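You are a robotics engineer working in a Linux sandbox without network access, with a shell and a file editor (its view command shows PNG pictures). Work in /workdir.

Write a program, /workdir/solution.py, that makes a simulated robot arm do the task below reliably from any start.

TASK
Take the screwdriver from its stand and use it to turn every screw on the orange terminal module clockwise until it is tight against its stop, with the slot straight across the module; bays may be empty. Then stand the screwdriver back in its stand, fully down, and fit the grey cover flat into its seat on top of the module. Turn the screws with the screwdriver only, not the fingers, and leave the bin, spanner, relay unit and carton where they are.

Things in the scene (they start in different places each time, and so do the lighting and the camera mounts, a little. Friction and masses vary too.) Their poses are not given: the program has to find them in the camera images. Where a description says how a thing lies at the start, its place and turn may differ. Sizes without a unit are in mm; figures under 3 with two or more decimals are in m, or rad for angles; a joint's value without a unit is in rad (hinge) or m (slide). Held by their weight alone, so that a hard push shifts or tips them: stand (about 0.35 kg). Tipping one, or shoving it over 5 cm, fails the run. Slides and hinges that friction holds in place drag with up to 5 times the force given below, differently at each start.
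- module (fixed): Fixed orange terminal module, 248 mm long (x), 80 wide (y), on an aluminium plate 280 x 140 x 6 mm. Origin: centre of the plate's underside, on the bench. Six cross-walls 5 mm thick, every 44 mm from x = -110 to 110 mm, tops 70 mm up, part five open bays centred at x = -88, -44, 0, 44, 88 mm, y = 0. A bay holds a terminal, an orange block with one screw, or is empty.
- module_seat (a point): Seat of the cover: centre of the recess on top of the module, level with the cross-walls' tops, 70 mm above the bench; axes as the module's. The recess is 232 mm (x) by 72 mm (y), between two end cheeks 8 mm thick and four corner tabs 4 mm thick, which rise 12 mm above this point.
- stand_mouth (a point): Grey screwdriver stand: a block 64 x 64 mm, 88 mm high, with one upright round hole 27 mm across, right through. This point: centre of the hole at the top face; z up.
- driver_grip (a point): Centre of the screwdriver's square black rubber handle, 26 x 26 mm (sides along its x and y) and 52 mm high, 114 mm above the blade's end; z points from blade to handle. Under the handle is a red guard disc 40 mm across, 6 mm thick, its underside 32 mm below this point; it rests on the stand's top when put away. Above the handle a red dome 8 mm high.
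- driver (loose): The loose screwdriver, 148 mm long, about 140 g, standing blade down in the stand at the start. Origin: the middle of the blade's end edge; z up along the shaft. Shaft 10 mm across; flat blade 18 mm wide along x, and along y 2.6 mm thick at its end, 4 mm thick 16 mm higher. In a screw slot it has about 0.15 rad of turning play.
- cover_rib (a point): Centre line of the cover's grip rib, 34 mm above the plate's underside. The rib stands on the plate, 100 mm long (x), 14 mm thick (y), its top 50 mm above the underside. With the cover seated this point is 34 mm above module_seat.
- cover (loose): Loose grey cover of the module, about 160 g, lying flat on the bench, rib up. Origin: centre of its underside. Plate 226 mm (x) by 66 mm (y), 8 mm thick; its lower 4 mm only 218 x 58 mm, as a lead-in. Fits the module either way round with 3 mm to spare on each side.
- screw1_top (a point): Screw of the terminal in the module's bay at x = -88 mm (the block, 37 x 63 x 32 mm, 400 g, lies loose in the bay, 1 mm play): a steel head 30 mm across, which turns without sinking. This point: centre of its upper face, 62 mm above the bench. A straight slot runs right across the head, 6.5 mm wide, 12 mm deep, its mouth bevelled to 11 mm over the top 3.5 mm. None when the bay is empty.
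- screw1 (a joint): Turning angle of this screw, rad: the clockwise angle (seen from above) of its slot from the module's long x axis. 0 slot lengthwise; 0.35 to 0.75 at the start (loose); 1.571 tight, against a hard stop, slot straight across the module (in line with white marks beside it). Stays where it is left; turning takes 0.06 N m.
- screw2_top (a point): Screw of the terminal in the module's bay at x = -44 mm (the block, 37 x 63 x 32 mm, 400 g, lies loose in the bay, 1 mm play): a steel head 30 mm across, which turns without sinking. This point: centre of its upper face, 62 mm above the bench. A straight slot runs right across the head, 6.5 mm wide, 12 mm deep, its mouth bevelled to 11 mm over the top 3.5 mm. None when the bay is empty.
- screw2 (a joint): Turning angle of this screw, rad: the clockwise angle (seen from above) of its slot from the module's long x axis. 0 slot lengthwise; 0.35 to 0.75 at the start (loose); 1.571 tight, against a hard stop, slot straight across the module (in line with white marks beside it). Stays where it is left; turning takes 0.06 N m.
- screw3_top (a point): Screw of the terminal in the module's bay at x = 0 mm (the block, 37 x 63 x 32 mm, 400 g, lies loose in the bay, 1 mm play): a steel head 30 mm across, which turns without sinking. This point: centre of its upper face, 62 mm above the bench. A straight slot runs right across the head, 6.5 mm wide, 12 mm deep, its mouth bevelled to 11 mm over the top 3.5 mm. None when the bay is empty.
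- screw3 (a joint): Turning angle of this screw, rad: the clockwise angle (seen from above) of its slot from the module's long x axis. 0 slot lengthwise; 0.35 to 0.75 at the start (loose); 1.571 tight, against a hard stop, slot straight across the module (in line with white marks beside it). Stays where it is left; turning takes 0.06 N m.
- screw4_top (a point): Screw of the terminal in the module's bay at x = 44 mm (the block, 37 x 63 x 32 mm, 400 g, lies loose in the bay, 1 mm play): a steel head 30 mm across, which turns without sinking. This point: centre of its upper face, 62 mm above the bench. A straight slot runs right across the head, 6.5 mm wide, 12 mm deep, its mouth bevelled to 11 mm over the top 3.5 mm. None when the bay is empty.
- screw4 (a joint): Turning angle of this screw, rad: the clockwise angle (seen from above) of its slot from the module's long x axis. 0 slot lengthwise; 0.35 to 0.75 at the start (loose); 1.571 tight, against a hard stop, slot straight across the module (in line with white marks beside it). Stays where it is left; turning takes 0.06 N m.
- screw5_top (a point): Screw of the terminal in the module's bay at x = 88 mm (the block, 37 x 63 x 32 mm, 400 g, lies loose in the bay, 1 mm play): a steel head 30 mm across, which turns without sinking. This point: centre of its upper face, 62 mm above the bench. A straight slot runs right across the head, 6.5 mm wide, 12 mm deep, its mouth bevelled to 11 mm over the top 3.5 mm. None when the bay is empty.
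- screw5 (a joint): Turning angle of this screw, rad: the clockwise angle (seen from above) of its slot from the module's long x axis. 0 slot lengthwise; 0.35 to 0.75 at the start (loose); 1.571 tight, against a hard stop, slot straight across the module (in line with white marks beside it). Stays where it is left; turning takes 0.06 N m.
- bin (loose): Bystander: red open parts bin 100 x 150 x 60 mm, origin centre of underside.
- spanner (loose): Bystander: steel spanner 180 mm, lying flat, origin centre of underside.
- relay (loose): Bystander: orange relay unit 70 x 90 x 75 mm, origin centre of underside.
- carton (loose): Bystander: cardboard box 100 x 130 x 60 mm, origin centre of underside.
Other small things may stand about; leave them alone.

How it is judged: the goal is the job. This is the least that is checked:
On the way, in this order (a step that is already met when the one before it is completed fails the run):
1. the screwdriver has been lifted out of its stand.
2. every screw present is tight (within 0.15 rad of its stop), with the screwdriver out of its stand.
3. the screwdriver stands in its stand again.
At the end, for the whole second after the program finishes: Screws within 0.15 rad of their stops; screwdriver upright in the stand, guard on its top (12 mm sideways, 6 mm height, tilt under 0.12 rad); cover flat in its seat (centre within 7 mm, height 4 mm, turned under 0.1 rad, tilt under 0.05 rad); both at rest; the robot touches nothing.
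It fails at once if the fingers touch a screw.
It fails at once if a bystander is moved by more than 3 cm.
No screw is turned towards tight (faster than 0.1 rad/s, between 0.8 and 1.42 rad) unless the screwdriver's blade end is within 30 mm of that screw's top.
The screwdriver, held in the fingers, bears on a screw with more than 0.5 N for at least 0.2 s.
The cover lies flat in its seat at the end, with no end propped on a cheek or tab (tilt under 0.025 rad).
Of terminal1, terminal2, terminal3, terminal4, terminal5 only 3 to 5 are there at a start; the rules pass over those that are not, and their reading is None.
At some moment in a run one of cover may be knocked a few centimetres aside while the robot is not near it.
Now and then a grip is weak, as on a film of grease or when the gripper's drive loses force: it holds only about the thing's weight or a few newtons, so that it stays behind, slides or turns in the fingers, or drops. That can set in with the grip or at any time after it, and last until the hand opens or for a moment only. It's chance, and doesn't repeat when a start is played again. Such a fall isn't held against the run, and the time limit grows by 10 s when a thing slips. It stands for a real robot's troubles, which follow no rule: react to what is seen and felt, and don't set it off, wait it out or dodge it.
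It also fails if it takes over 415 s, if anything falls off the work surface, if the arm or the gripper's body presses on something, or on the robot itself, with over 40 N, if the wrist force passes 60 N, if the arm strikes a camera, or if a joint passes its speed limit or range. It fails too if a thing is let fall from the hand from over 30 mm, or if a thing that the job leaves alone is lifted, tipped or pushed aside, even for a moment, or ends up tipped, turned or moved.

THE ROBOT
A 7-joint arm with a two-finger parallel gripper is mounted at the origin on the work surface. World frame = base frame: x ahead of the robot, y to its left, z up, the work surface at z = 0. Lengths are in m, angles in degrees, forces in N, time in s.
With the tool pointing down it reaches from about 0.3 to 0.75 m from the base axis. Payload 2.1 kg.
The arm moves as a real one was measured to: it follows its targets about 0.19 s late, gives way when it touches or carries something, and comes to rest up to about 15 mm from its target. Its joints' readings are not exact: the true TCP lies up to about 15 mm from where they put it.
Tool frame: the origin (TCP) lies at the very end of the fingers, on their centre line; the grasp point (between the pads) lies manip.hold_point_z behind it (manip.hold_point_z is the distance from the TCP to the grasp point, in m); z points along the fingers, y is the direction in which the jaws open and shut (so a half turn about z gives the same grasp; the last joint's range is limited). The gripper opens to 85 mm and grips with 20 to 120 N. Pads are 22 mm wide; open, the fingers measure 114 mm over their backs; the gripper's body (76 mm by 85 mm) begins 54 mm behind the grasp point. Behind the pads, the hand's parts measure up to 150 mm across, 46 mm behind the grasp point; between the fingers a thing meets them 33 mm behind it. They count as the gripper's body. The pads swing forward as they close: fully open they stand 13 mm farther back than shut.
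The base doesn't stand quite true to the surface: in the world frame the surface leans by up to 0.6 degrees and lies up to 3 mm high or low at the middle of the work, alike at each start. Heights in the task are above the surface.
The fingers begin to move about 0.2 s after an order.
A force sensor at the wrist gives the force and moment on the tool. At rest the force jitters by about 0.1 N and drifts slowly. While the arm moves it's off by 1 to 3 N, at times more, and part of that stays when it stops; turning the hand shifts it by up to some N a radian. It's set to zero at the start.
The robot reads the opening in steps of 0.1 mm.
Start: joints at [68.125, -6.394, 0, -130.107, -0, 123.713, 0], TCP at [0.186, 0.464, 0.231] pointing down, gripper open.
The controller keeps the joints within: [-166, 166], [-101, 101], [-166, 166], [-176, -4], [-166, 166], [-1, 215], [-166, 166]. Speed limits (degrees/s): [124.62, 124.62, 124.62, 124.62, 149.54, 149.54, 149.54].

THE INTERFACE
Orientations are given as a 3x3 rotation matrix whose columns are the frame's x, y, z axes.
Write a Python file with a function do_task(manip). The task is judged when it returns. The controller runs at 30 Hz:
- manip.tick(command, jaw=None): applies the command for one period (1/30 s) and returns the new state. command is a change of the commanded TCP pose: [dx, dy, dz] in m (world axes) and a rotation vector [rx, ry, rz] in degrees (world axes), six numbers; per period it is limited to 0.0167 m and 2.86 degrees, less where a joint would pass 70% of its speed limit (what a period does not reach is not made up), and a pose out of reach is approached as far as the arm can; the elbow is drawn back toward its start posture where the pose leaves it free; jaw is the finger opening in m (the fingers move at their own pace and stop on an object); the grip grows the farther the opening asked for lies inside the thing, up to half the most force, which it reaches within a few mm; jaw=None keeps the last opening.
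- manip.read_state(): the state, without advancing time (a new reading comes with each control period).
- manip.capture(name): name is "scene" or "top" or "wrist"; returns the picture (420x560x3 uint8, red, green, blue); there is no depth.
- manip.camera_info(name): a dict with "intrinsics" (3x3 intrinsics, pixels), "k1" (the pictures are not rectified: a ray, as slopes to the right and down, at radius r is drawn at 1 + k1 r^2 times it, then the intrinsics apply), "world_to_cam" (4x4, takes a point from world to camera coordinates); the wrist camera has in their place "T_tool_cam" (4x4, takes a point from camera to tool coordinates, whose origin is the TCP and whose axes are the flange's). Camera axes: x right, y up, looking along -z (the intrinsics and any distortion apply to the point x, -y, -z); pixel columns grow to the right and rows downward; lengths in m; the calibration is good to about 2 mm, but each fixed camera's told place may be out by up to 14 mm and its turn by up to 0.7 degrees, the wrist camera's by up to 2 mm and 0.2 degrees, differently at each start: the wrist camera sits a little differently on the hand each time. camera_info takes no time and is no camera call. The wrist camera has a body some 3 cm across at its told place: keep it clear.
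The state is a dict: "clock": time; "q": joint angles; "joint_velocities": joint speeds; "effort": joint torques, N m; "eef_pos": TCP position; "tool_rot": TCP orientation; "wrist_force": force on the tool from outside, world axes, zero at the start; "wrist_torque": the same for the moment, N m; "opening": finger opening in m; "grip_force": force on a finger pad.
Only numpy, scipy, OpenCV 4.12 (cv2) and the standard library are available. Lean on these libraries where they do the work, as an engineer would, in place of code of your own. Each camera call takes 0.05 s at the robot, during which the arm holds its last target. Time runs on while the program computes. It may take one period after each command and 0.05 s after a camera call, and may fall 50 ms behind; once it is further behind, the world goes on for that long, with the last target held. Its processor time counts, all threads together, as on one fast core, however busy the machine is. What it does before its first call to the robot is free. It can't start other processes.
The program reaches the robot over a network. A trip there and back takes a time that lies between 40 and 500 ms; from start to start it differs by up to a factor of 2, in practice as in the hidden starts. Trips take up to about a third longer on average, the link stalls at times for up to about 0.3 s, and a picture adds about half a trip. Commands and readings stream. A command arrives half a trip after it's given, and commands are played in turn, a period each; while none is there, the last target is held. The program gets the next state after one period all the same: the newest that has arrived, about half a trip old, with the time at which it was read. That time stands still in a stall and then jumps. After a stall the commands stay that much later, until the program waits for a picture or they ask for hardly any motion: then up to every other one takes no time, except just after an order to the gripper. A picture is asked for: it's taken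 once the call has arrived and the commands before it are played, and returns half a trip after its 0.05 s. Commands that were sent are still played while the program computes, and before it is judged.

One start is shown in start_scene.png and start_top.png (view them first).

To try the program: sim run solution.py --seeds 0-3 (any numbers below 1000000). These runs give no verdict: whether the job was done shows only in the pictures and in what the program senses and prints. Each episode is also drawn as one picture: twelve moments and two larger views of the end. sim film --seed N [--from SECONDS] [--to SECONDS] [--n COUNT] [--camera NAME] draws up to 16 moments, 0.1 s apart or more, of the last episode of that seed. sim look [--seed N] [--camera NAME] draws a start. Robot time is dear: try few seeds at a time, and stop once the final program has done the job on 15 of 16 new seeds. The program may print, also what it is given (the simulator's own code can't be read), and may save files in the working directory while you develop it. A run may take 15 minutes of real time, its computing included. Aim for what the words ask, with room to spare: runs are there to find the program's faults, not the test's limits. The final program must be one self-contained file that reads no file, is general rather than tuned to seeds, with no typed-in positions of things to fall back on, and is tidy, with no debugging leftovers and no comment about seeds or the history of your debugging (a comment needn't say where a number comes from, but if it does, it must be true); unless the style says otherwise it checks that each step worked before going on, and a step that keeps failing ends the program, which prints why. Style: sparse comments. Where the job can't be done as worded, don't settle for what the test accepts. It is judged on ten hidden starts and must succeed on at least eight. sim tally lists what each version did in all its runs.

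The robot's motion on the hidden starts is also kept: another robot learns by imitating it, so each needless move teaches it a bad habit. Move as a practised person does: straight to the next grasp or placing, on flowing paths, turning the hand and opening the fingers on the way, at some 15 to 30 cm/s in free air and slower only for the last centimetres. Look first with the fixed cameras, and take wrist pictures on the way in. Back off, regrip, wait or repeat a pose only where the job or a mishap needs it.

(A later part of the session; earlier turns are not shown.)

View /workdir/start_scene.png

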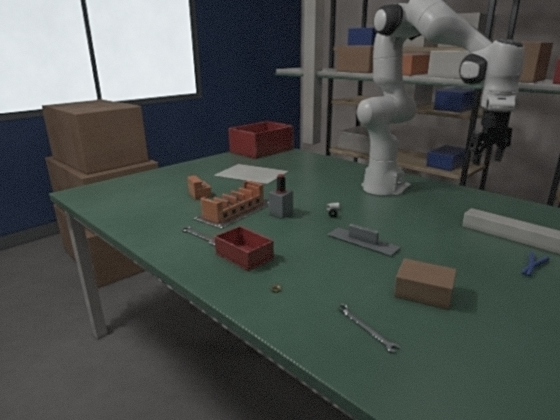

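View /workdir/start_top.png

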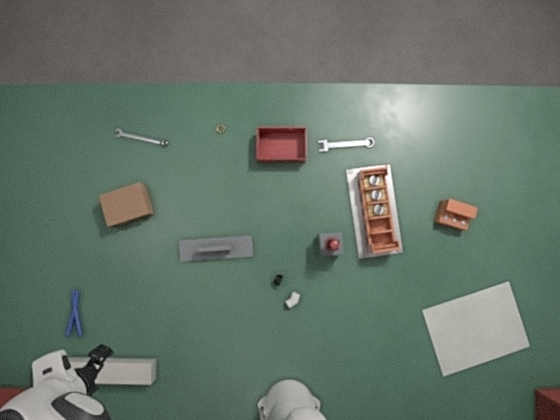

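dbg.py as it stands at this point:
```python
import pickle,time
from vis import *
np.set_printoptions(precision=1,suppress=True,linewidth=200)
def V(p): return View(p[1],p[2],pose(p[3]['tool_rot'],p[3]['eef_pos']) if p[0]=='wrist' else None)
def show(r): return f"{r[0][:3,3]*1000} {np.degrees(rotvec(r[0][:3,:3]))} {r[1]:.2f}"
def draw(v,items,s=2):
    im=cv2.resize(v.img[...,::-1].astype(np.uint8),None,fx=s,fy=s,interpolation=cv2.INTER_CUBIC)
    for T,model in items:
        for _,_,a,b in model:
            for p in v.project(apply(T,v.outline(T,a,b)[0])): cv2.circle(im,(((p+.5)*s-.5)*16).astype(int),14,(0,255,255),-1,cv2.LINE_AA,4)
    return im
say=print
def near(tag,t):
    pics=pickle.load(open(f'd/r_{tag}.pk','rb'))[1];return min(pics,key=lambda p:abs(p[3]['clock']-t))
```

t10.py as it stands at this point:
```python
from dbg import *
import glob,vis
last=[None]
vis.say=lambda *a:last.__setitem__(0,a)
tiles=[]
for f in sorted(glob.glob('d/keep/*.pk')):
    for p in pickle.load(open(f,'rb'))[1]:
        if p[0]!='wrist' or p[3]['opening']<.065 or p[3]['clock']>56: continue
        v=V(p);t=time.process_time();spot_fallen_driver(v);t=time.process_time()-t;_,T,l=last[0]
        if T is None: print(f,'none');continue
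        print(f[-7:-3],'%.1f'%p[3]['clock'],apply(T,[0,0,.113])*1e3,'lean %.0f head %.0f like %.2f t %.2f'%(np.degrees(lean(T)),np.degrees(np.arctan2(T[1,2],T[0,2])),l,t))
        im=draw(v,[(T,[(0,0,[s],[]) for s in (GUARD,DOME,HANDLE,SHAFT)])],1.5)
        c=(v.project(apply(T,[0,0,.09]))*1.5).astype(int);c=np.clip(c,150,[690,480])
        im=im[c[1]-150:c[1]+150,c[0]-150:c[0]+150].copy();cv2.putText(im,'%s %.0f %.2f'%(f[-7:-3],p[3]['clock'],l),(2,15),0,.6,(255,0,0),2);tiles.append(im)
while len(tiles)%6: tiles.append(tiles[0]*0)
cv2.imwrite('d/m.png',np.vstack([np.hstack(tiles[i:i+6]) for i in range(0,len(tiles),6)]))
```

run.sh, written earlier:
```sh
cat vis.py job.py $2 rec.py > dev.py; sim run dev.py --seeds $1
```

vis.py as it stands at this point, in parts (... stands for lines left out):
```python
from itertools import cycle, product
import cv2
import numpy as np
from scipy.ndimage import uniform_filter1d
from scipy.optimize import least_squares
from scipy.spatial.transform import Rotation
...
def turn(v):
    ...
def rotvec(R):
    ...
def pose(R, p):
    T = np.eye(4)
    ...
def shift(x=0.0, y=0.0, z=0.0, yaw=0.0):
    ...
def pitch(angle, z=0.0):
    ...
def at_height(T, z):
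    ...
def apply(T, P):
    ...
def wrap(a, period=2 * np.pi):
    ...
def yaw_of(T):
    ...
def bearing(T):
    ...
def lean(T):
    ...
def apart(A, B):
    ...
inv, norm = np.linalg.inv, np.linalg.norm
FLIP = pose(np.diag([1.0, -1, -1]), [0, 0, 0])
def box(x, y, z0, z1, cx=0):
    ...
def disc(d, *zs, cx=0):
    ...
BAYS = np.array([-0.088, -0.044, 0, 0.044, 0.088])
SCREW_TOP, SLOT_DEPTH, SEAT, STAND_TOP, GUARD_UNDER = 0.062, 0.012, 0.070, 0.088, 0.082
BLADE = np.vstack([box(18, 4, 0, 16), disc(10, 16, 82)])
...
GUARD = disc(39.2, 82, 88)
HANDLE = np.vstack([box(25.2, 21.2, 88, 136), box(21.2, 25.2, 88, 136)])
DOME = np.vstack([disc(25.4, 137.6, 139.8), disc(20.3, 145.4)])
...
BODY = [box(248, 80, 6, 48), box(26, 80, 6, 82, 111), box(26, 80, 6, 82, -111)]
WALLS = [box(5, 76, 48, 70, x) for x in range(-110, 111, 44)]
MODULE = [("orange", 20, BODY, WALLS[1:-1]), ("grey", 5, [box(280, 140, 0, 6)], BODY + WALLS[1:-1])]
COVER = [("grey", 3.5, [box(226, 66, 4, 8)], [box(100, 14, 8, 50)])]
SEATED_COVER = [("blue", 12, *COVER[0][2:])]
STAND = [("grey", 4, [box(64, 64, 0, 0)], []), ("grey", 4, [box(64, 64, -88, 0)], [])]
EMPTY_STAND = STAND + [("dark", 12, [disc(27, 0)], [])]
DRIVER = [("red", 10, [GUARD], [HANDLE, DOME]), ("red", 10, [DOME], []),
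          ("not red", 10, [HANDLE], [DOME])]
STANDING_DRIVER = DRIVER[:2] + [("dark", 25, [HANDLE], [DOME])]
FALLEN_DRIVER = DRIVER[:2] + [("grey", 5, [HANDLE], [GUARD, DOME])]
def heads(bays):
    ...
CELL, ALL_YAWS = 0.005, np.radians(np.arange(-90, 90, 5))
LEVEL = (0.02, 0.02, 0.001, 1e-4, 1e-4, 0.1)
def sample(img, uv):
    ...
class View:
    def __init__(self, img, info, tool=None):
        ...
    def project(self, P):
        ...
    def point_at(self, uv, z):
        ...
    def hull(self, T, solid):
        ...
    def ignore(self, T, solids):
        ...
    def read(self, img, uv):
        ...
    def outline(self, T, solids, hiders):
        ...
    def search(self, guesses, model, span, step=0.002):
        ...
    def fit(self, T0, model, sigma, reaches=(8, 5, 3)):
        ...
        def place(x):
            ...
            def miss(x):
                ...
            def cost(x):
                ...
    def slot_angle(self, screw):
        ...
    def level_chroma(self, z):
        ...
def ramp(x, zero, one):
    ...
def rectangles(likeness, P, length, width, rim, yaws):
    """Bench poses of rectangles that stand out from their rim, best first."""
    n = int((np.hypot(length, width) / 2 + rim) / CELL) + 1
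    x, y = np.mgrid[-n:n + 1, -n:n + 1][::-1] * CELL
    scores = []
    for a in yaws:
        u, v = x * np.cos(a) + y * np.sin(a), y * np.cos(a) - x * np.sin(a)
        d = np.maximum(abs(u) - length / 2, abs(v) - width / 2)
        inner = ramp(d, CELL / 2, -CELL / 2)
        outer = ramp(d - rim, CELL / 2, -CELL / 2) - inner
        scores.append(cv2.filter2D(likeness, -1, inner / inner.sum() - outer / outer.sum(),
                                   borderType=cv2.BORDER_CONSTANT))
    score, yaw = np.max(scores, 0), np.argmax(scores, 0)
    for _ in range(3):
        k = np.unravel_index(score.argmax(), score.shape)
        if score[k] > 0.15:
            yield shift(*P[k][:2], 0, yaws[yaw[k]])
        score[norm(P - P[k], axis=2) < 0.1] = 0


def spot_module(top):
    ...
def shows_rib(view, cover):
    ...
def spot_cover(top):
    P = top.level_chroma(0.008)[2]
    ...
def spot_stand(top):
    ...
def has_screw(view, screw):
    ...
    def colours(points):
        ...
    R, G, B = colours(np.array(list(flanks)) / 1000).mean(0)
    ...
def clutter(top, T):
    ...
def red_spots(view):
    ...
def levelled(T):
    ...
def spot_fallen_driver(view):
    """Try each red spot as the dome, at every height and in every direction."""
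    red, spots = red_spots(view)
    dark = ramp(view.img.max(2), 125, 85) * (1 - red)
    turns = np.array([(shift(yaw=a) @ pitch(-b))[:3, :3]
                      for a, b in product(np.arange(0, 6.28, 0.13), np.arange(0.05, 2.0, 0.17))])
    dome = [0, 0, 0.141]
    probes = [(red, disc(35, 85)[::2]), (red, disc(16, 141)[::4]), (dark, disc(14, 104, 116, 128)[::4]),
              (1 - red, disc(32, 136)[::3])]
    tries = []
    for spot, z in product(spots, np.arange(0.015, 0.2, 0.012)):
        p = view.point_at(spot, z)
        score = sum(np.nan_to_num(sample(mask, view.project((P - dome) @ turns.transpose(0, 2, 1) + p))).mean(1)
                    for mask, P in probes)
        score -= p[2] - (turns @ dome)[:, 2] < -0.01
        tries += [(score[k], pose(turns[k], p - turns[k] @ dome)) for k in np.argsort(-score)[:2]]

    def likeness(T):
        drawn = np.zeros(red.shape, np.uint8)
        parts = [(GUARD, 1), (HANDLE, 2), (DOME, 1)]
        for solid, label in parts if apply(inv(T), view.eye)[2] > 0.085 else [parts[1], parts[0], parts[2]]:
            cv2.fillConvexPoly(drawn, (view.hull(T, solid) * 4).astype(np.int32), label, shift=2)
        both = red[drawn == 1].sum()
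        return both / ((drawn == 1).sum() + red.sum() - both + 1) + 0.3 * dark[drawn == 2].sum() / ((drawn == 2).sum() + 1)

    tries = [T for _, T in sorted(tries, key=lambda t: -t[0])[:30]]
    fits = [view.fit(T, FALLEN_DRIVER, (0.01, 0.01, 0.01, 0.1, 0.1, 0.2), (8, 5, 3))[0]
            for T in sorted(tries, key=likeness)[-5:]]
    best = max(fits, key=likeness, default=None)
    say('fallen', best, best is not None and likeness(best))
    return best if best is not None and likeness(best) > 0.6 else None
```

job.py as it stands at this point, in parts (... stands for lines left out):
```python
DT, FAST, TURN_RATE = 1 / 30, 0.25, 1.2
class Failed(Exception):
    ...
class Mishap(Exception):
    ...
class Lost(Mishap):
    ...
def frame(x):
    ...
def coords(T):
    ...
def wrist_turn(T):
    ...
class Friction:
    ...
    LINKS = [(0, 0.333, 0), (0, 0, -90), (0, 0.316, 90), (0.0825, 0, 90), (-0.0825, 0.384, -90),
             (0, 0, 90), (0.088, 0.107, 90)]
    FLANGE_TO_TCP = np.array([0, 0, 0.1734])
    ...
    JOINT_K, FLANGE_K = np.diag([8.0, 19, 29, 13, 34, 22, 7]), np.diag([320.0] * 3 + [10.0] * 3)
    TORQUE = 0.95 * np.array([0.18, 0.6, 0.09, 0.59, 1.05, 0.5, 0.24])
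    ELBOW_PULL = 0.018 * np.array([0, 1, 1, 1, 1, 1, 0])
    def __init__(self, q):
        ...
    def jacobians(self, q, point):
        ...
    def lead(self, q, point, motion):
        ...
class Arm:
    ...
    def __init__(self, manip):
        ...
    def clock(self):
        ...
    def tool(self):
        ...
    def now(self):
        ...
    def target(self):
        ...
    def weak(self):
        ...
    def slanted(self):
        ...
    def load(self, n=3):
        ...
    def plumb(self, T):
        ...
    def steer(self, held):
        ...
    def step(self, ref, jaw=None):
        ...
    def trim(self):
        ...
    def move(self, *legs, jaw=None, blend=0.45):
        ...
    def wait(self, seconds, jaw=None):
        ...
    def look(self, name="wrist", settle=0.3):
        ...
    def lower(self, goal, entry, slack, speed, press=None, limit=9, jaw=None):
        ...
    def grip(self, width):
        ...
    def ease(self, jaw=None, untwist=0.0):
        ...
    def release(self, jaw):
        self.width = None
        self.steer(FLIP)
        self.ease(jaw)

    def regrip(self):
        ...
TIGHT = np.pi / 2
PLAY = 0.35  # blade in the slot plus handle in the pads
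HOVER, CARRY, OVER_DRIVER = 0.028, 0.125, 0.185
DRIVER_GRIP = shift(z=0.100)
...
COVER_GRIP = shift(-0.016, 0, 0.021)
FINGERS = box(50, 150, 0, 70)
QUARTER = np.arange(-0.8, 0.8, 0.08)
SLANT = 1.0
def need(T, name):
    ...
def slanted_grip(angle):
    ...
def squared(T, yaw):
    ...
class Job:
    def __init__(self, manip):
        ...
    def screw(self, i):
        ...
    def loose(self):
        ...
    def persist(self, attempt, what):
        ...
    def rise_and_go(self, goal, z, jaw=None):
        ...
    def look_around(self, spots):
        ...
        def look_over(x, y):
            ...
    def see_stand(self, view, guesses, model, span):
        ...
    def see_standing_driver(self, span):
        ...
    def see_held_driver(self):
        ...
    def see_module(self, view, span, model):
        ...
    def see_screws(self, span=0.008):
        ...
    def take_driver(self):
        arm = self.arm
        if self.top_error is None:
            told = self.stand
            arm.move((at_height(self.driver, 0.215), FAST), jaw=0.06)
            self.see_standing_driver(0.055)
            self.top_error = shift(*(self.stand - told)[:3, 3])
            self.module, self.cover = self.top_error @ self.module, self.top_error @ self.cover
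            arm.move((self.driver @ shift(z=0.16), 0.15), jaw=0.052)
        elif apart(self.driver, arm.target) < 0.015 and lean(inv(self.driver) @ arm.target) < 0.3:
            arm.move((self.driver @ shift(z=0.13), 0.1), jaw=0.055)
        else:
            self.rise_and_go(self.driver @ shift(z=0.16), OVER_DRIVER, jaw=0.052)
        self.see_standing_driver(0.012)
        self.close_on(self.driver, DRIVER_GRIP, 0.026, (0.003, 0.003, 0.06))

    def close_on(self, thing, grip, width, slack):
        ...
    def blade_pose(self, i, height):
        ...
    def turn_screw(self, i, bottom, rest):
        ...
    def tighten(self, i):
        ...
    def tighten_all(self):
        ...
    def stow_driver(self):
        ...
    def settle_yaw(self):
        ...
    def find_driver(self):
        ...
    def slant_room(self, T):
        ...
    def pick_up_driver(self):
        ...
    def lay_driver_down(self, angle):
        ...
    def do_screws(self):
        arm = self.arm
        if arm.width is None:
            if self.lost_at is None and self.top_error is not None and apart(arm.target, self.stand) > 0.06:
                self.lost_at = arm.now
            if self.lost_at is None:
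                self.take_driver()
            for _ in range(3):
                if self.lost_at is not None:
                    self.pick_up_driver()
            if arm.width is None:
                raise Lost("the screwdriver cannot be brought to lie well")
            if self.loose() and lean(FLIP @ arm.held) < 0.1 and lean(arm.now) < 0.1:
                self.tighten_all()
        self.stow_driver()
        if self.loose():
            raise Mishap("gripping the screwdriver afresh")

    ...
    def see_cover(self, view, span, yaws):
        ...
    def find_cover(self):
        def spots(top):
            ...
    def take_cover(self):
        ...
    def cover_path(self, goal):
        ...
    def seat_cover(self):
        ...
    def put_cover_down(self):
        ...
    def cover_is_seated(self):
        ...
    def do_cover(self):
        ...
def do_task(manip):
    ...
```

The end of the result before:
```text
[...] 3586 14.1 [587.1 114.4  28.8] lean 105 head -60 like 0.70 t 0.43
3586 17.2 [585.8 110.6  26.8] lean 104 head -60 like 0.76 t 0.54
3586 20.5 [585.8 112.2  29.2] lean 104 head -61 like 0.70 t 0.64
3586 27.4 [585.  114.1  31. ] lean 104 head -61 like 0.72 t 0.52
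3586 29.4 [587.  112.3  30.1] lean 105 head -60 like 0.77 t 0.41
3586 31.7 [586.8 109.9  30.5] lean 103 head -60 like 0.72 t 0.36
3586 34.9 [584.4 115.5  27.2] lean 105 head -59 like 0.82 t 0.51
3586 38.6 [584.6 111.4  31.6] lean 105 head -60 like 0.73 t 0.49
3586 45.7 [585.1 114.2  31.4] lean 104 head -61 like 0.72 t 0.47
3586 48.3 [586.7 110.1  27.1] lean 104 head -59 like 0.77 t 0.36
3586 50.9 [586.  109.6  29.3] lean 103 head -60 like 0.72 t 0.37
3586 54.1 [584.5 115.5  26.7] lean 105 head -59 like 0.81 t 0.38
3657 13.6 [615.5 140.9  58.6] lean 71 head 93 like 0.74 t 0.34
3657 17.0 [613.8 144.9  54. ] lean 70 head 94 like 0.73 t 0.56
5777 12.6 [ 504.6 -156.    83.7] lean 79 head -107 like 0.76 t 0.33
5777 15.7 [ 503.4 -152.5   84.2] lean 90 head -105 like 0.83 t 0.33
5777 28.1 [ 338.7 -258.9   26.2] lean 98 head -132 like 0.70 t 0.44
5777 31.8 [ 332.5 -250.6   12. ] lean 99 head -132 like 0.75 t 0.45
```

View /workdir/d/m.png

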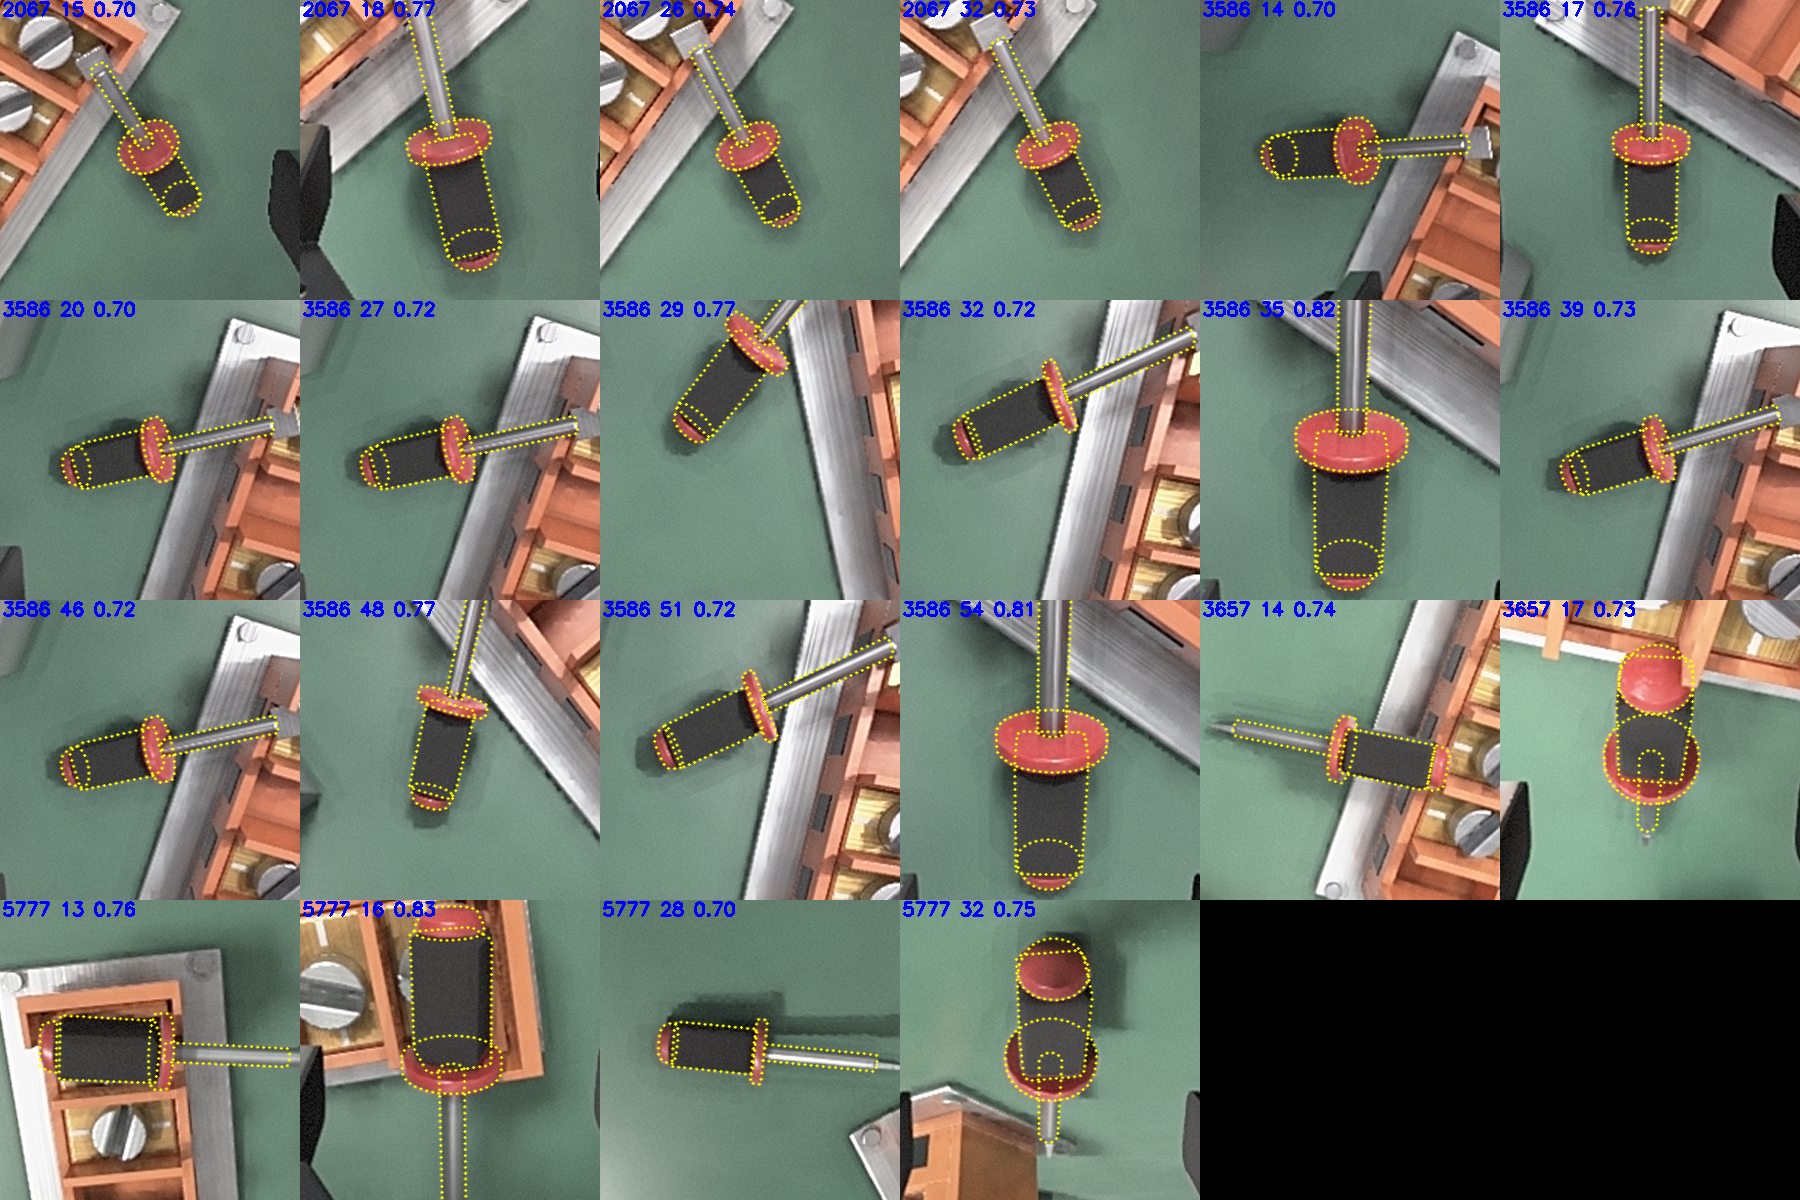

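```bash
cd /workdir && cat > t11.py <<'E'
from dbg import *
import glob,vis
last=[None]
vis.say=lambda *a:last.__setitem__(0,a)
for f in sorted(glob.glob('d/r_*.pk'))[:14]:
    pics=pickle.load(open(f,'rb'))[1];o=[]
    for p in pics[1:3]+pics[-3:]:
        if p[0]!='wrist': continue
        spot_fallen_driver(V(p));_,T,l=last[0];o.append('-' if T is None else '%.2f(%.0f,z%.0f)'%(l,np.degrees(lean(T)),T[2,3]*1e3))
    print(f,*o)
E
python3 t11.py; sed -i 's/likeness(best) > 0.6 else/likeness(best) > 0.55 else/' vis.py; sh run.sh 11,17,21 hook1.py | grep -v -E "angles|turned|module|in slot|cover"
```

```text
d/r_0950.pk 0.61(2,z8) - - - -
d/r_1085.pk 0.69(1,z12) 0.78(1,z12) - 0.58(136,z153) 0.47(75,z29)
d/r_1184.pk 0.62(1,z9) 0.68(1,z9) - - 0.58(79,z38)
d/r_1509.pk 0.31(25,z20) 0.30(88,z15) - - 0.26(129,z76)
d/r_1752.pk 0.53(96,z164) 0.61(2,z10) 0.50(121,z179) - 0.57(81,z29)
d/r_2067.pk 0.29(25,z19) 0.37(58,z14) 0.74(104,z53) 0.73(103,z50)
d/r_2108.pk 0.73(1,z12) 0.60(89,z7) 0.35(129,z102) - 0.49(64,z104)
d/r_2737.pk 0.46(48,z-14) 0.85(1,z13) - - 0.56(126,z208)
d/r_3400.pk 0.71(2,z8) 0.76(1,z13) 0.71(2,z8) 0.76(1,z13)
d/r_3567.pk 0.50(92,z178) 0.52(93,z136) - 0.19(80,z2) 0.60(68,z54)
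d/r_3586.pk 0.64(1,z12) 0.72(1,z13) 0.72(104,z59) 0.77(105,z56)
d/r_3595.pk 0.64(1,z14) 0.73(1,z14) - - -
d/r_3657.pk 0.76(1,z12) 0.51(83,z31) - - 0.46(34,z35)
d/r_4764.pk 0.72(1,z11) 0.75(2,z11) - 0.65(121,z144) 0.86(1,z13)
seed 11: ran (133.77 s, 3.27 s of it while the program computed)
  peaks (forces smoothed over 0.04 s; joint_speed as a share of its limit): {'wrist_N': 11.03, 'joint_speed': 0.64}
  printed:
      0.5 survey [0, 1, 2] {0: 0.42, 1: 0.68, 2: 0.44} 0.6117 [561.2 157.5] [665. -15.] [ 579.5 -278.9]
      4.6 stand [694.6 -21.1  94.6][-0.  -0.   3.6] 0.8158
      4.6 driver [694.8 -20.5   9.2][-0.   0.  10.9] 0.75
      6.3 stand [693.5 -22.7  93.4][-0.  -0.   3.8] 0.7889
      6.4 driver [693.  -21.5  10.7][-0.  -0.  13.1] 0.625
      8.2 at grip [-0.5  0.   2.3][-0.1  0.1 -0.1] 0.002306
    HOOK drop 11.1333
     12.3 held [ -27.8    5.3 -132.8][-0.1 15.1  0.1] 0.2778 0
    12 s, screws: the screwdriver is slipping in the fingers
    12 s, screws: it slipped out of the fingers
     15.5 fallen [505.7 193.   50.4][-117.9  -45.2  -90.6] 0.6588
     18.4 fallen [495.  196.4  51.2][-118.6  -43.9  -93.5] 0.7762
     20.3 at grip [-0.9  0.4  2.8][ 0.2 -0.   0.2] 0.002764
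     21.4 lay [457.9 251.3  24.9][-38.1 -84.  -38.1] 0
    24 s, screws: the grip is weak
     27.3 fallen [500.7 195.3  59. ][-121.1  -42.6  -90.9] 0.7378
     30.0 fallen [493.8 199.5  54. ][-120.8  -42.2  -93.5] 0.7797
     31.8 at grip [-1.4 -0.3  2.8][-0.2  0.1  0. ] 0.002781
     32.9 lay [457.9 251.3  24.9][-38.1 -84.  -38.1] 0
     43.6 fallen [472.3 261.3  35.6][-45.1 -85.4 -25.2] 0.7589
     47.6 fallen [469.2 264.4  39.9][-41.7 -93.4 -31.1] 0.7169
     49.6 at grip [ 1.1 -0.4  2.2][-0.1  0.2  0. ] 0.002249
     56.1 held [ 92.2   2.2 -55.6][  0.1 -55.1   0.1] 0.4057 58.93
     56.2 stand [687.1 -31.1  83. ][-0.  -0.   1.3] 0.4943
     61.1 stowed [-0.2  0.7 78.5][ 0.1  0.1 -0.1] 0.07853 [-1.  -0.2  3.2  0.1]
     65.0 stowed [ 7.6  0.5 79.2][ 0.2 -0.1 -0. ] 0.07916 [-1.5 -0.2  4.2  0.2]
     70.8 stowed [-7.8  0.6 -2.2][-0.1  0.2  0. ] -0.00217 [-1.7 -0.4  2.1  0.2]
    71 s, screws: gripping the screwdriver afresh
     74.8 stand [695.7 -22.8  88.8][-0.  -0.   2.7] 0.8092
     74.8 driver [701.7 -25.8   3.3][ -0.  -0. -34.] 0.8413
     76.8 at grip [2.  0.5 2.7][ 0.1 -0.1  0.1] 0.002656
     81.1 held [  -6.4    1.8 -103.8][-0.1  0.9  0.3] 0.4659 58.75
     90.0 held [  -3.8    1.8 -102.9][-0.  -0.8  0.8] 0.6114 58.77
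     98.6 held [  -4.     2.  -102.9][ 0.  -0.8  1.1] 0.6307 58.77
    105.9 held [  -3.4    1.9 -102.6][ 0.1 -1.1  1.4] 0.5829 58.84
    108.9 held [  -3.9    1.9 -102.5][ 0.  -0.9  1.7] 0.5852 58.84
    108.9 stand [697.5 -23.   90.8][-0.  -0.   2.2] 0.8227
    113.9 stowed [-1.2  1.2 -4. ][ 0.5  0.1 -0.1] -0.003997 [-0.8  0.3  2.1 -0. ]
    120.1 at grip [3.3 2.7 6.2][ 0.8 -0.5 -0.4] 0.006201
    129.7 seated [ 0.2  0.5 -0.5][ 0.1  0.1 -0.1] -0.0004714 [-0.6 -0.3  0.8  0. ]
    132.2 final [ 1.7  0.6 -4.1][ 0.  -2.  -0.5] 0.9048
    log 2067
seed 17: ran (71.55 s, 1.17 s of it while the program computed)
  peaks (forces smoothed over 0.04 s; joint_speed as a share of its limit): {'wrist_N': 5.31, 'joint_speed': 0.55}
  printed:
      0.5 survey [0, 2, 3] {0: 0.44, 2: 0.56, 3: 0.62} 0.5367 [602.  244.1] [490.  35.] [ 562.9 -194.4]
      3.9 stand [510.8  15.2  95. ][-0.  -0.  -9.7] 0.7961
      3.9 driver [512.2  15.5  10.4][-0.  -0.  -4.3] 0.8585
      5.5 stand [510.7  14.7  94.8][-0.  -0.  -9.5] 0.8167
      5.5 driver [511.6  15.3  10.9][-0.  -0.  -8.4] 0.616
      7.4 at grip [-0.2 -0.3  3. ][-0.   0.1  0.3] 0.002991
    HOOK drop 10.0667
     11.3 held [   6.2    3.3 -131.7][ 0.6 -2.  -0.1] 0.3125 58.8
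    11 s, screws: the screwdriver is slipping in the fingers
     14.0 held [   5.9    5.5 -132.8][ 1.3 -1.7 -0.1] 0.3776 58.82
     14.0 stand [512.1  12.4  95.1][-0.  -0.  -9.9] 0.7677
     17.6 stowed [ 0.7 -0.1 -1. ][-0. -0.  0.] -0.001009 [-0.5  0.2  1.8 -0. ]
    18 s, screws: gripping the screwdriver afresh
     19.4 stand [509.5  15.3  94.2][-0.  -0.  -9.4] 0.8218
     19.5 driver [513.8  13.5  11.3][-0.  -0.  -7.5] 0.6554
     21.3 at grip [-0.  -0.   2.3][-0. -0.  0.] 0.002347
     25.0 held [   1.3    1.  -100.1][-0.1 -1.   0.1] 0.5251 58.62
     32.7 held [   1.     0.9 -100.2][-0.1 -0.9  0.1] 0.5698 58.7
     39.8 held [  1.3   0.8 -99.9][-0.2 -1.1  0.1] 0.6145 58.72
     45.8 held [   1.5    0.4 -100. ][-0.3 -1.1  0. ] 0.5698 58.68
     49.3 held [   1.2    1.  -100. ][-0.1 -1.   0.1] 0.5642 58.73
     49.3 stand [511.1  12.7  94.3][-0.  -0.  -9.6] 0.7479
     53.0 stowed [ 1.2  0.1 -0.1][ 0.  -0.1  0. ] -0.0001247 [ 0.2 -0.2  1.9  0. ]
     58.6 at grip [-0.1 -1.4  2.8][-0.2 -0.1 -0. ] 0.002796
     67.7 seated [1.6 0.6 0.3][ 0.1 -0.2  0. ] 0.0002675 [-0.3 -0.3  0.8 -0. ]
     70.0 final [ 1.4  0.1 -4.4][-0.  -2.7 -0.5] 0.9572
    log 3586
seed 21: ran (128.32 s, 3.73 s of it while the program computed)
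  peaks (forces smoothed over 0.04 s; joint_speed as a share of its limit): {'wrist_N': 10.23, 'joint_speed': 0.61}
  printed:
      0.5 survey [0, 1, 2, 3] {0: 0.64, 1: 0.68, 2: 0.64, 3: 0.64} 0.4867 [ 525.8 -123.3] [645. 130.] [516.4 227.8]
      4.1 stand [644.4 111.5  96.2][-0.   0.  -5.1] 0.8258
      4.1 driver [646.  111.8   9.3][-0.   0.   8.2] 0.8725
      5.5 stand [643.1 110.4  95.6][-0.   0.  -4.6] 0.8167
      5.6 driver [644.1 111.2  11.4][-0.   0.   7.3] 0.7244
      7.2 at grip [-0.4 -0.5  2.4][-0.1  0.1  0.1] 0.002435
    HOOK drop 9.9
    11 s, screws: it slipped out of the fingers
     12.9 fallen [ 453.8 -380.3   41. ][-83.8 -69.6 -77.4] 0.6767
     16.4 fallen [ 452.1 -379.8   39.1][-85.6 -68.5 -76.4] 0.7604
     18.0 at grip [-0.  -0.4  2. ][-0.1 -0.   0.1] 0.001956
     19.0 lay [ 518.1 -304.1   28.6][ 38.1 -84.   38.1] 0
    22 s, screws: the grip is weak
     26.3 fallen [ 454.1 -385.6   38.3][-85.3 -68.6 -76.3] 0.7205
     29.6 fallen [ 455.3 -381.2   37.2][-84.7 -68.7 -77.3] 0.7686
     31.2 at grip [ 0.9 -1.8  2.9][-0.1 -0.   0. ] 0.002911
     32.2 lay [ 518.1 -304.1   28.6][ 38.1 -84.   38.1] 0
     43.3 fallen [ 515.2 -314.9   44.7][ 49.7 -84.9  24.5] 0.7039
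     47.1 fallen [ 509.5 -307.4   29. ][ 36.8 -95.4  39.5] 0.5996
     49.0 at grip [-0.9 -0.6  2.7][ 0.2  0.2 -0. ] 0.002699
     55.0 held [ 93.1   1.7 -54.5][  0.1 -54.6   0.1] 0.4576 58.94
     55.1 stand [638.9 122.3  97.6][-0.  -0.  -4.5] 0.6044
     61.0 stowed [-3.5 -1.1 -2.7][0.1 0.5 0.1] -0.002709 [-0.3 -0.4  0.9 -0.1]
    61 s, screws: gripping the screwdriver afresh
     64.6 stand [640.9 111.2  93.7][-0.  -0.  -5.5] 0.4534
     64.6 driver [643.5 111.5  13.4][-0.   0.  37.6] 0.6825
     66.7 at grip [-0.  -1.4  3. ][-0.2  0.1  0.1] 0.002965
     70.8 held [  -2.1    0.5 -102.5][-0.4  0.8  0.1] 0.5511 58.76
     77.3 held [  -2.1    0.2 -103. ][-0.5  0.9  0.2] 0.517 58.82
     84.3 held [  -2.    -0.1 -102.5][-0.6  0.7  0.4] 0.517 59.1
     92.0 held [  -2.     0.  -103.1][-0.6  0.8  0.5] 0.5682 59.11
     98.9 held [  -1.8   -0.1 -102.7][-0.7  0.7  0.6] 0.5424 59.11
    104.9 held [  -2.    -0.1 -102.3][-0.7  0.6  0.7] 0.5932 59.09
    108.5 held [  -2.3   -0.2 -102.5][-0.7  0.8  0.8] 0.5866 59.12
    108.6 stand [644.8 106.8  94.2][-0.  -0.  -5.1] 0.6102
    112.1 stowed [ 0.6 -0.3  0.3][-0.1 -0.1 -0. ] 0.0003068 [-0.3 -0.3  1.2  0. ]
    117.5 at grip [ 0.8 -0.1  4.6][ 0.1 -0.1  0.1] 0.00461
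    124.5 seated [ 0.3 -0.  -0.8][ 0.  0. -0.] -0.0007886 [-0.  -0.1  1.4  0. ]
    126.8 final [ 0.4  0.3 -4.4][-0.1 -2.4  0.1] 0.8677
    log 0917
seed 11 drawn, picture: /workdir/pics/film_51_11.png
seed 17 drawn, picture: /workdir/pics/film_51_17.png
seed 21 drawn, picture: /workdir/pics/film_51_21.png
3 run
```

```bash
cd /workdir && python3 - <<'E'
import pickle,numpy as np
np.set_printoptions(precision=0,suppress=True,linewidth=220)
for tag,a,b in (('2067',20.6,23.5),('0917',18.3,21.2),('2067',32.2,34.5)):
    L=pickle.load(open(f'd/r_{tag}.pk','rb'))[0]
    S=[s for _,_,s in L if a<s['clock']<b][::2]
    for k,f in (('grip',lambda s:s['grip_force']),('open',lambda s:s['opening']*1e4),('z',lambda s:s['eef_pos'][2]*1e3),('Fz',lambda s:s['wrist_force'][2]*10)): print(tag,k,np.array([f(s) for s in S]))
E
```

```text
2067 grip [ 0.  0.  0.  0.  0.  0. 47. 26. 26. 26. 26. 26. 26. 26. 26. 26. 26. 26. 26. 26. 26. 26. 26. 26. 26. 26. 26. 26. 26. 26. 26. 26. 26. 26. 26. 26. 26. 26. 26.]
2067 open [480. 480. 480. 480. 433. 348. 252. 255. 255. 255. 255. 255. 255. 255. 255. 255. 255. 255. 255. 255. 255. 255. 255. 255. 255. 255. 255. 255. 255. 255. 255. 255. 255. 255. 255. 255. 255. 255. 255.]
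2067 z [14. 14. 14. 14. 15. 15. 15. 15. 15. 15. 15. 15. 15. 15. 15. 15. 15. 15. 15. 15. 15. 15. 15. 15. 15. 15. 15. 15. 15. 15. 15. 15. 15. 15. 15. 15. 15. 15. 15.]
2067 Fz [ 2.  2.  1.  3.  1.  2. 66.  4.  5.  3.  4.  4.  3.  4.  4.  5.  3.  5.  3.  6.  4.  5.  5.  4.  4.  4.  5.  4.  4.  4.  5.  5.  5.  5.  5.  5.  5.  4.  4.]
0917 grip [ 0.  0.  0.  0.  1. 59.  7.  7.  7.  7.  7.  7.  7.  7.  7.  7.  7.  7.  7.  7.  7.  7.  7.  7.  7.  7.  7.  7.  7.  7.  7.  7.  7.  7.  7.  7.  7.  7.]
0917 open [480. 480. 480. 421. 323. 245. 258. 258. 258. 258. 258. 258. 258. 258. 258. 258. 258. 258. 258. 258. 258. 258. 258. 258. 258. 258. 258. 258. 258. 258. 258. 258. 258. 258. 258. 258. 258. 258.]
0917 z [13. 13. 13. 13. 13. 14. 14. 14. 14. 14. 14. 14. 14. 14. 14. 14. 14. 14. 14. 14. 14. 14. 14. 14. 14. 14. 14. 14. 14. 14. 14. 14. 14. 14. 13. 13. 13. 12.]
0917 Fz [ 1.  2.  2.  0. 23. 13. -5. -4. -4. -3. -3. -5. -3. -3. -3. -2. -1. -1. -1.  0.  1.  1.  3.  4.  3.  3.  3.  4.  4.  5.  6.  6.  6.  6.  9. 10. 10.  8.]
2067 grip [ 0.  0.  0.  0.  1. 58. 58. 58. 58. 58. 58. 58. 58. 58. 58. 58. 59. 59. 59. 59. 59. 59. 59. 59. 59. 59. 59. 59. 59. 59.]
2067 open [480. 480. 467. 385. 284. 247. 247. 247. 247. 247. 247. 247. 247. 247. 247. 247. 247. 247. 247. 247. 247. 247. 247. 247. 247. 247. 247. 247. 247. 247.]
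2067 z [ 15.  16.  16.  16.  16.  16.  16.  16.  16.  16.  16.  16.  16.  16.  16.  16.  17.  19.  24.  33.  42.  53.  68.  81.  93. 105. 119. 129. 141. 150.]
2067 Fz [ -0.   1.   2.   0.  13.   5.   6.   7.   7.   7.   7.   7.   7.   7.   8.  -0. -16. -29. -29. -23. -23. -15. -11. -18. -20. -21. -12.  -9. -10.  -5.]
```

```bash
cd /workdir && python3 - <<'E'
s=open('job.py').read()
def rep(a,b):
    global s
    assert s.count(a)==1,(s.count(a),a)
    s=s.replace(a,b)
rep('''        self.steer(FLIP)
        self.ease(jaw)
''','''        self.steer(FLIP)
        self.ref, self.offset = self.ref - self.offset, np.zeros(6)
        self.ease(jaw)
''')
rep('''            if self.lost_at is None:
                self.take_driver()
''','''            if self.lost_at is None:
                self.take_driver()
            elif apart(self.lost_at, self.stand) < 0.08:
                with suppress(Lost):
                    self.take_driver()
''')
rep('''        self.see_standing_driver(0.012)
        self.close_on''','''        self.see_standing_driver(0.012)
        self.lost_at = None
        self.close_on''')
rep('''            for _ in range(3):
                if self.lost_at''','''            for _ in range(3):
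                if self.lost_at''')
open('job.py','w').write(s)
s=open('vis.py').read()
s="from contextlib import suppress\n"+s
rep("score -= p[2] - (turns @ anchor)[:, 2] < -0.01","score -= abs(p[2] - (turns @ anchor)[:, 2] - 0.06) > 0.07")
open('vis.py','w').write(s)
E
python3 t10.py | cut -c1-70 | head -30
cat > hook2.py <<'E'
_n={}
def HOOK(r,c,jaw):
    st=r.m.read_state();k=int(abs(r.pics[0][2]['world_to_cam'][0][3])*1e6)%10000
    if st['grip_force']>30 and st['opening']<.016 and 't0' not in _n: _n['t0']=st['clock']
    t,j,n={3586:(1.8,.0134,999),2067:(6.3,.018,4),5297:(1.8,.0137,999)}[k]
    if 't0' in _n and st['clock']>_n['t0']+t and 'off' not in _n:
        _n['c']=_n.get('c',0)+1
        if _n['c']==1: print('HOOK',st['clock'])
        if jaw is not None: _n['off']=1;return c,jaw
        if _n['c']<=n: return c,j
        _n['off']=1;return c,0.003
    return c,jaw
E
sh run.sh 11,15,17 hook2.py | grep -v -E "held \[|angles|in slot|turned|module|stand|driver"
```

```text
2067 15.4 [570.8 276.6  28.4] lean 105 head 51 like 0.70 t 0.23
2067 17.9 [570.1 276.6  24.8] lean 105 head 51 like 0.77 t 0.25
2067 25.8 [572.  277.6  25.4] lean 104 head 51 like 0.74 t 0.46
2067 32.2 [572.4 279.4  23.7] lean 103 head 51 like 0.73 t 0.31
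3586 14.1 [587.1 114.4  28.8] lean 105 head -60 like 0.70 t 0.25
3586 17.2 [585.8 110.6  26.8] lean 104 head -60 like 0.76 t 0.32
3586 20.5 [585.8 112.2  29.2] lean 104 head -61 like 0.70 t 0.52
3586 27.4 [585.  114.1  31. ] lean 104 head -61 like 0.72 t 0.44
3586 29.4 [587.  112.3  30.1] lean 105 head -60 like 0.77 t 0.35
3586 31.7 [586.8 109.9  30.5] lean 103 head -60 like 0.72 t 0.38
3586 34.9 [584.4 115.5  27.2] lean 105 head -59 like 0.82 t 0.49
3586 38.6 [584.6 111.4  31.6] lean 105 head -60 like 0.73 t 0.46
3586 45.7 [585.1 114.2  31.4] lean 104 head -61 like 0.72 t 0.44
3586 48.3 [586.7 110.1  27.1] lean 104 head -59 like 0.77 t 0.38
3586 50.9 [586.  109.6  29.3] lean 103 head -60 like 0.72 t 0.25
3586 54.1 [584.5 115.5  26.7] lean 105 head -59 like 0.81 t 0.33
3657 13.6 [615.5 140.9  58.6] lean 71 head 93 like 0.74 t 0.38
3657 17.0 [613.8 144.9  54. ] lean 70 head 94 like 0.73 t 0.58
5777 12.6 [ 504.6 -156.    83.7] lean 79 head -107 like 0.76 t 0.35
5777 15.7 [ 503.4 -152.5   84.2] lean 90 head -105 like 0.83 t 0.36
5777 28.1 [ 338.7 -258.9   26.2] lean 98 head -132 like 0.70 t 0.38
5777 31.8 [ 332.5 -250.6   12. ] lean 99 head -132 like 0.75 t 0.43
seed 11: ran (90.9 s, 1.6 s of it while the program computed)
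  peaks (forces smoothed over 0.04 s; joint_speed as a share of its limit): {'wrist_N': 10.89, 'joint_speed': 0.53}
  printed:
      0.6 survey [0, 1, 2] {0: 0.42, 1: 0.68, 2: 0.44} 0.6117 [561.2 157.5] [665. -15.] [ 579.5 -278.9]
      8.3 at grip [-0.5  0.   2.5][-0.1  0.1 -0.1] 0.002459
     35.0 cover again [ 565.6 -246.8    0.1][-0.   0.  21.6]
     42.5 stowed [ 0.6 -0.  -0.5][ 0.  -0.1  0. ] -0.000481 [-0.6  0.1  1.8 -0. ]
     46.1 cover [ 586.  -257.6    4.4][-0.8  0.1 21.3] 0.9948
     48.1 at grip [-0.7  1.   2.6][-0.1  0.1  0.1] 0.002626
     53.2 held cover 0 [-0.9  1.8 -1. ][ 0.  -0.7  0.1] 0.8481
     53.2 held cover [-0.9  1.9 -1.9][ 0.  -0.   0.1] 0.8354 59.46
    HOOK 55.1333
     57.4 seated [ 1.   0.1 15.7][-0.  -0.1 -0.2] 0.01566 [-0.5 -0.1  0.9  0. ]
    57 s, cover: the cover caught on the seat's rim
     59.4 held cover 0 [-0.2 -0.9 -5.1][0.  0.1 0.1] 0.7215
     59.4 held cover [-0.2 -0.9 -5.1][0.  0.  0.1] 0.7468 63.26
     60.6 seated [-4.2  2.8 22.6][ 0.   0.1 -0.3] 0.0226 [-0.7  0.6  2.4 -0. ]
    61 s, cover: the cover caught on the seat's rim
     62.6 held cover 0 [ 1.1 -2.6  0.9][0.  1.3 0.2] 0.7403
     62.6 held cover [ 1.1 -2.8  2.4][0.  0.1 0.1] 0.7403 63.29
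     63.8 seated [-0.7  4.6 31.5][ 0.3 -0.2 -0. ] 0.03147 [-1.7  0.3  4.6  0. ]
    64 s, cover: the cover caught on the seat's rim
     65.9 held cover 0 [ 2.  -4.   6.8][0.  0.7 0.1] 0.7368
     65.9 held cover [ 2.  -4.1  7.5][0.  0.2 0.1] 0.72 63.27
     66.8 seated [-6.6 11.  35. ][ 0.1  0.  -0.3] 0.03504 [-0.8  0.9  4.1 -0. ]
    67 s, cover: the cover caught on the seat's rim
     68.8 held cover 0 [ 2.5 -4.8  9.9][0.  0.3 0.1] 0.72
     68.8 held cover [ 2.5 -4.8 10. ][0.  0.1 0.1] 0.72 63.27
     69.6 seated [-10.5  16.1  36.9][ 0.   0.1 -0.3] 0.03693 [-0.5  0.4  3.3 -0.1]
    70 s, cover: the cover caught on the seat's rim
     71.5 held cover 0 [1.9 3.6 9.5][ 0.  -1.9  0.1] 0.72
     71.5 held cover [2.  3.6 7.6][ 0.  0. -0.] 0.7333 63.32
     72.4 seated [-13.6 -14.6  36.1][0.2 0.  0.7] 0.03606 [-1.2 -0.7  2.8  0. ]
    72 s, cover: the cover caught on the seat's rim
     74.3 held cover 0 [-0.1  4.6  4.9][0.  0.2 0. ] 0.7013
     74.3 held cover [-1.2  3.9 -0.9][ 0.  -0.   0.1] 0.7125 63.21
     75.3 seated [-10.1 -10.4  24.8][0.  0.1 0.1] 0.02476 [-2.4 -0.5  2.8  0. ]
    75 s, cover: the cover caught on the seat's rim
     77.2 held cover 0 [-0.9  4.  -0.4][ 0.   1.2 -0.1] 0.7089
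     77.2 held cover [-0.8  4.1  1.1][-0.   0.1  0. ] 0.7089 63.2
     78.3 seated [-6.7 -7.9 29.1][ 0.  -0.1  0.2] 0.02913 [-0.8  0.5  2.1 -0. ]
    78 s, cover: the cover caught on the seat's rim
     80.2 held cover 0 [-1.7  3.4 -4. ][-0.   0.7 -0. ] 0.7037
     80.2 held cover [-2.   3.2 -5.2][-0.   0.1  0. ] 0.7284 63.21
     81.3 seated [-7.2 -9.1 23.2][-0.1  0.1  0. ] 0.02322 [-5.3  0.5  2.2 -0.2]
    81 s, cover: the cover caught on the seat's rim
     83.2 held cover 0 [ -3.8   2.  -13.4][-0.1 -0.9  0.1] 0.8313
     83.2 held cover [ -4.    1.8 -15.5][-0.   0.3 -0. ] 0.869 63.18
     86.9 seated [1.7 3.1 3.2][ 0.1 -0.2 -0. ] 0.003203 [-1.1  0.1  1.4 -0. ]
     89.4 final [ 2.3  1.7 -4.1][-0.1 -1.5 -0.5] 0.5238
    log 2067
seed 15: ran (65.46 s, 1.12 s of it while the program computed)
  peaks (forces smoothed over 0.04 s; joint_speed as a share of its limit): {'wrist_N': 5.12, 'joint_speed': 0.6}
  printed:
      0.7 survey [0, 3, 4] {0: 0.5, 3: 0.42, 4: 0.44} 0.6367 [585.  149.9] [590. -10.] [ 655.3 -267.5]
      8.3 at grip [-0.3 -0.7  2.9][-0.1  0.   0.2] 0.002888
     37.2 cover again [ 583.3 -278.     0.1][-0.   0.  74.8]
     44.0 stowed [ 0.6 -0.6  1. ][ 0.1 -0.  -0.1] 0.001046 [-0.6  0.   1.5 -0. ]
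     47.7 cover [ 588.2 -298.7    7.1][-1.7  1.4 74.7] 1
     50.0 at grip [0.5 0.9 2.3][-0.  -0.1  0.1] 0.00225
    HOOK 52.5667
     55.2 held cover 0 [-1.4 -0.7 -1.9][ 0.  -0.8  0.1] 0.9
     55.2 held cover [-1.3 -0.7 -2.8][ 0.  -0.1  0.1] 0.9125 13.63
     61.4 seated [ 0.1 -2.7  1.4][-0.2 -0.  -0.2] 0.001376 [ 0.3 -0.3 -0.   0. ]
     63.9 final [-0.3 -2.2 -3.2][ 0.  -1.5 -0.5] 0.7277
    log 5297
seed 17: ran (60.24 s, 0.94 s of it while the program computed)
  peaks (forces smoothed over 0.04 s; joint_speed as a share of its limit): {'wrist_N': 5.12, 'joint_speed': 0.55}
  printed:
      0.5 survey [0, 2, 3] {0: 0.44, 2: 0.56, 3: 0.62} 0.5367 [602.  244.1] [490.  35.] [ 562.9 -194.4]
      7.4 at grip [-0.2 -0.3  2. ][-0.   0.1  0.2] 0.002001
     34.4 cover again [ 529.8 -232.6    0.1][ -0.   -0.  -84.9]
     40.9 stowed [ 1.3  0.3 -0.1][ 0.  -0.1  0. ] -5.533e-05 [-0.3  0.2  2.   0. ]
     44.5 cover [ 551.5 -259.     7.1][ -0.6  -1.4 -85.2] 1
     46.5 at grip [ 0.  -1.3  2.2][-0.2 -0.2  0. ] 0.002163
    HOOK 48.95
     52.0 held cover 0 [-2.1  1.1  0.4][ 0.  -0.8 -0.2] 0.925
     52.0 held cover [-2.1  1.1 -0.3][ 0.  -0.2 -0.1] 0.925 28.56
     56.4 seated [1.  0.4 0.2][ 0.1 -0.2  0. ] 0.0001988 [ 0.  -0.3  0.8  0. ]
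     58.7 final [ 1.3 -0.1 -4.4][-0.1 -2.3 -0.5] 0.9788
    log 3586
seed 11 drawn, picture: /workdir/pics/film_54_11.png
seed 15 drawn, picture: /workdir/pics/film_54_15.png
seed 17 drawn, picture: /workdir/pics/film_54_17.png
3 run
```

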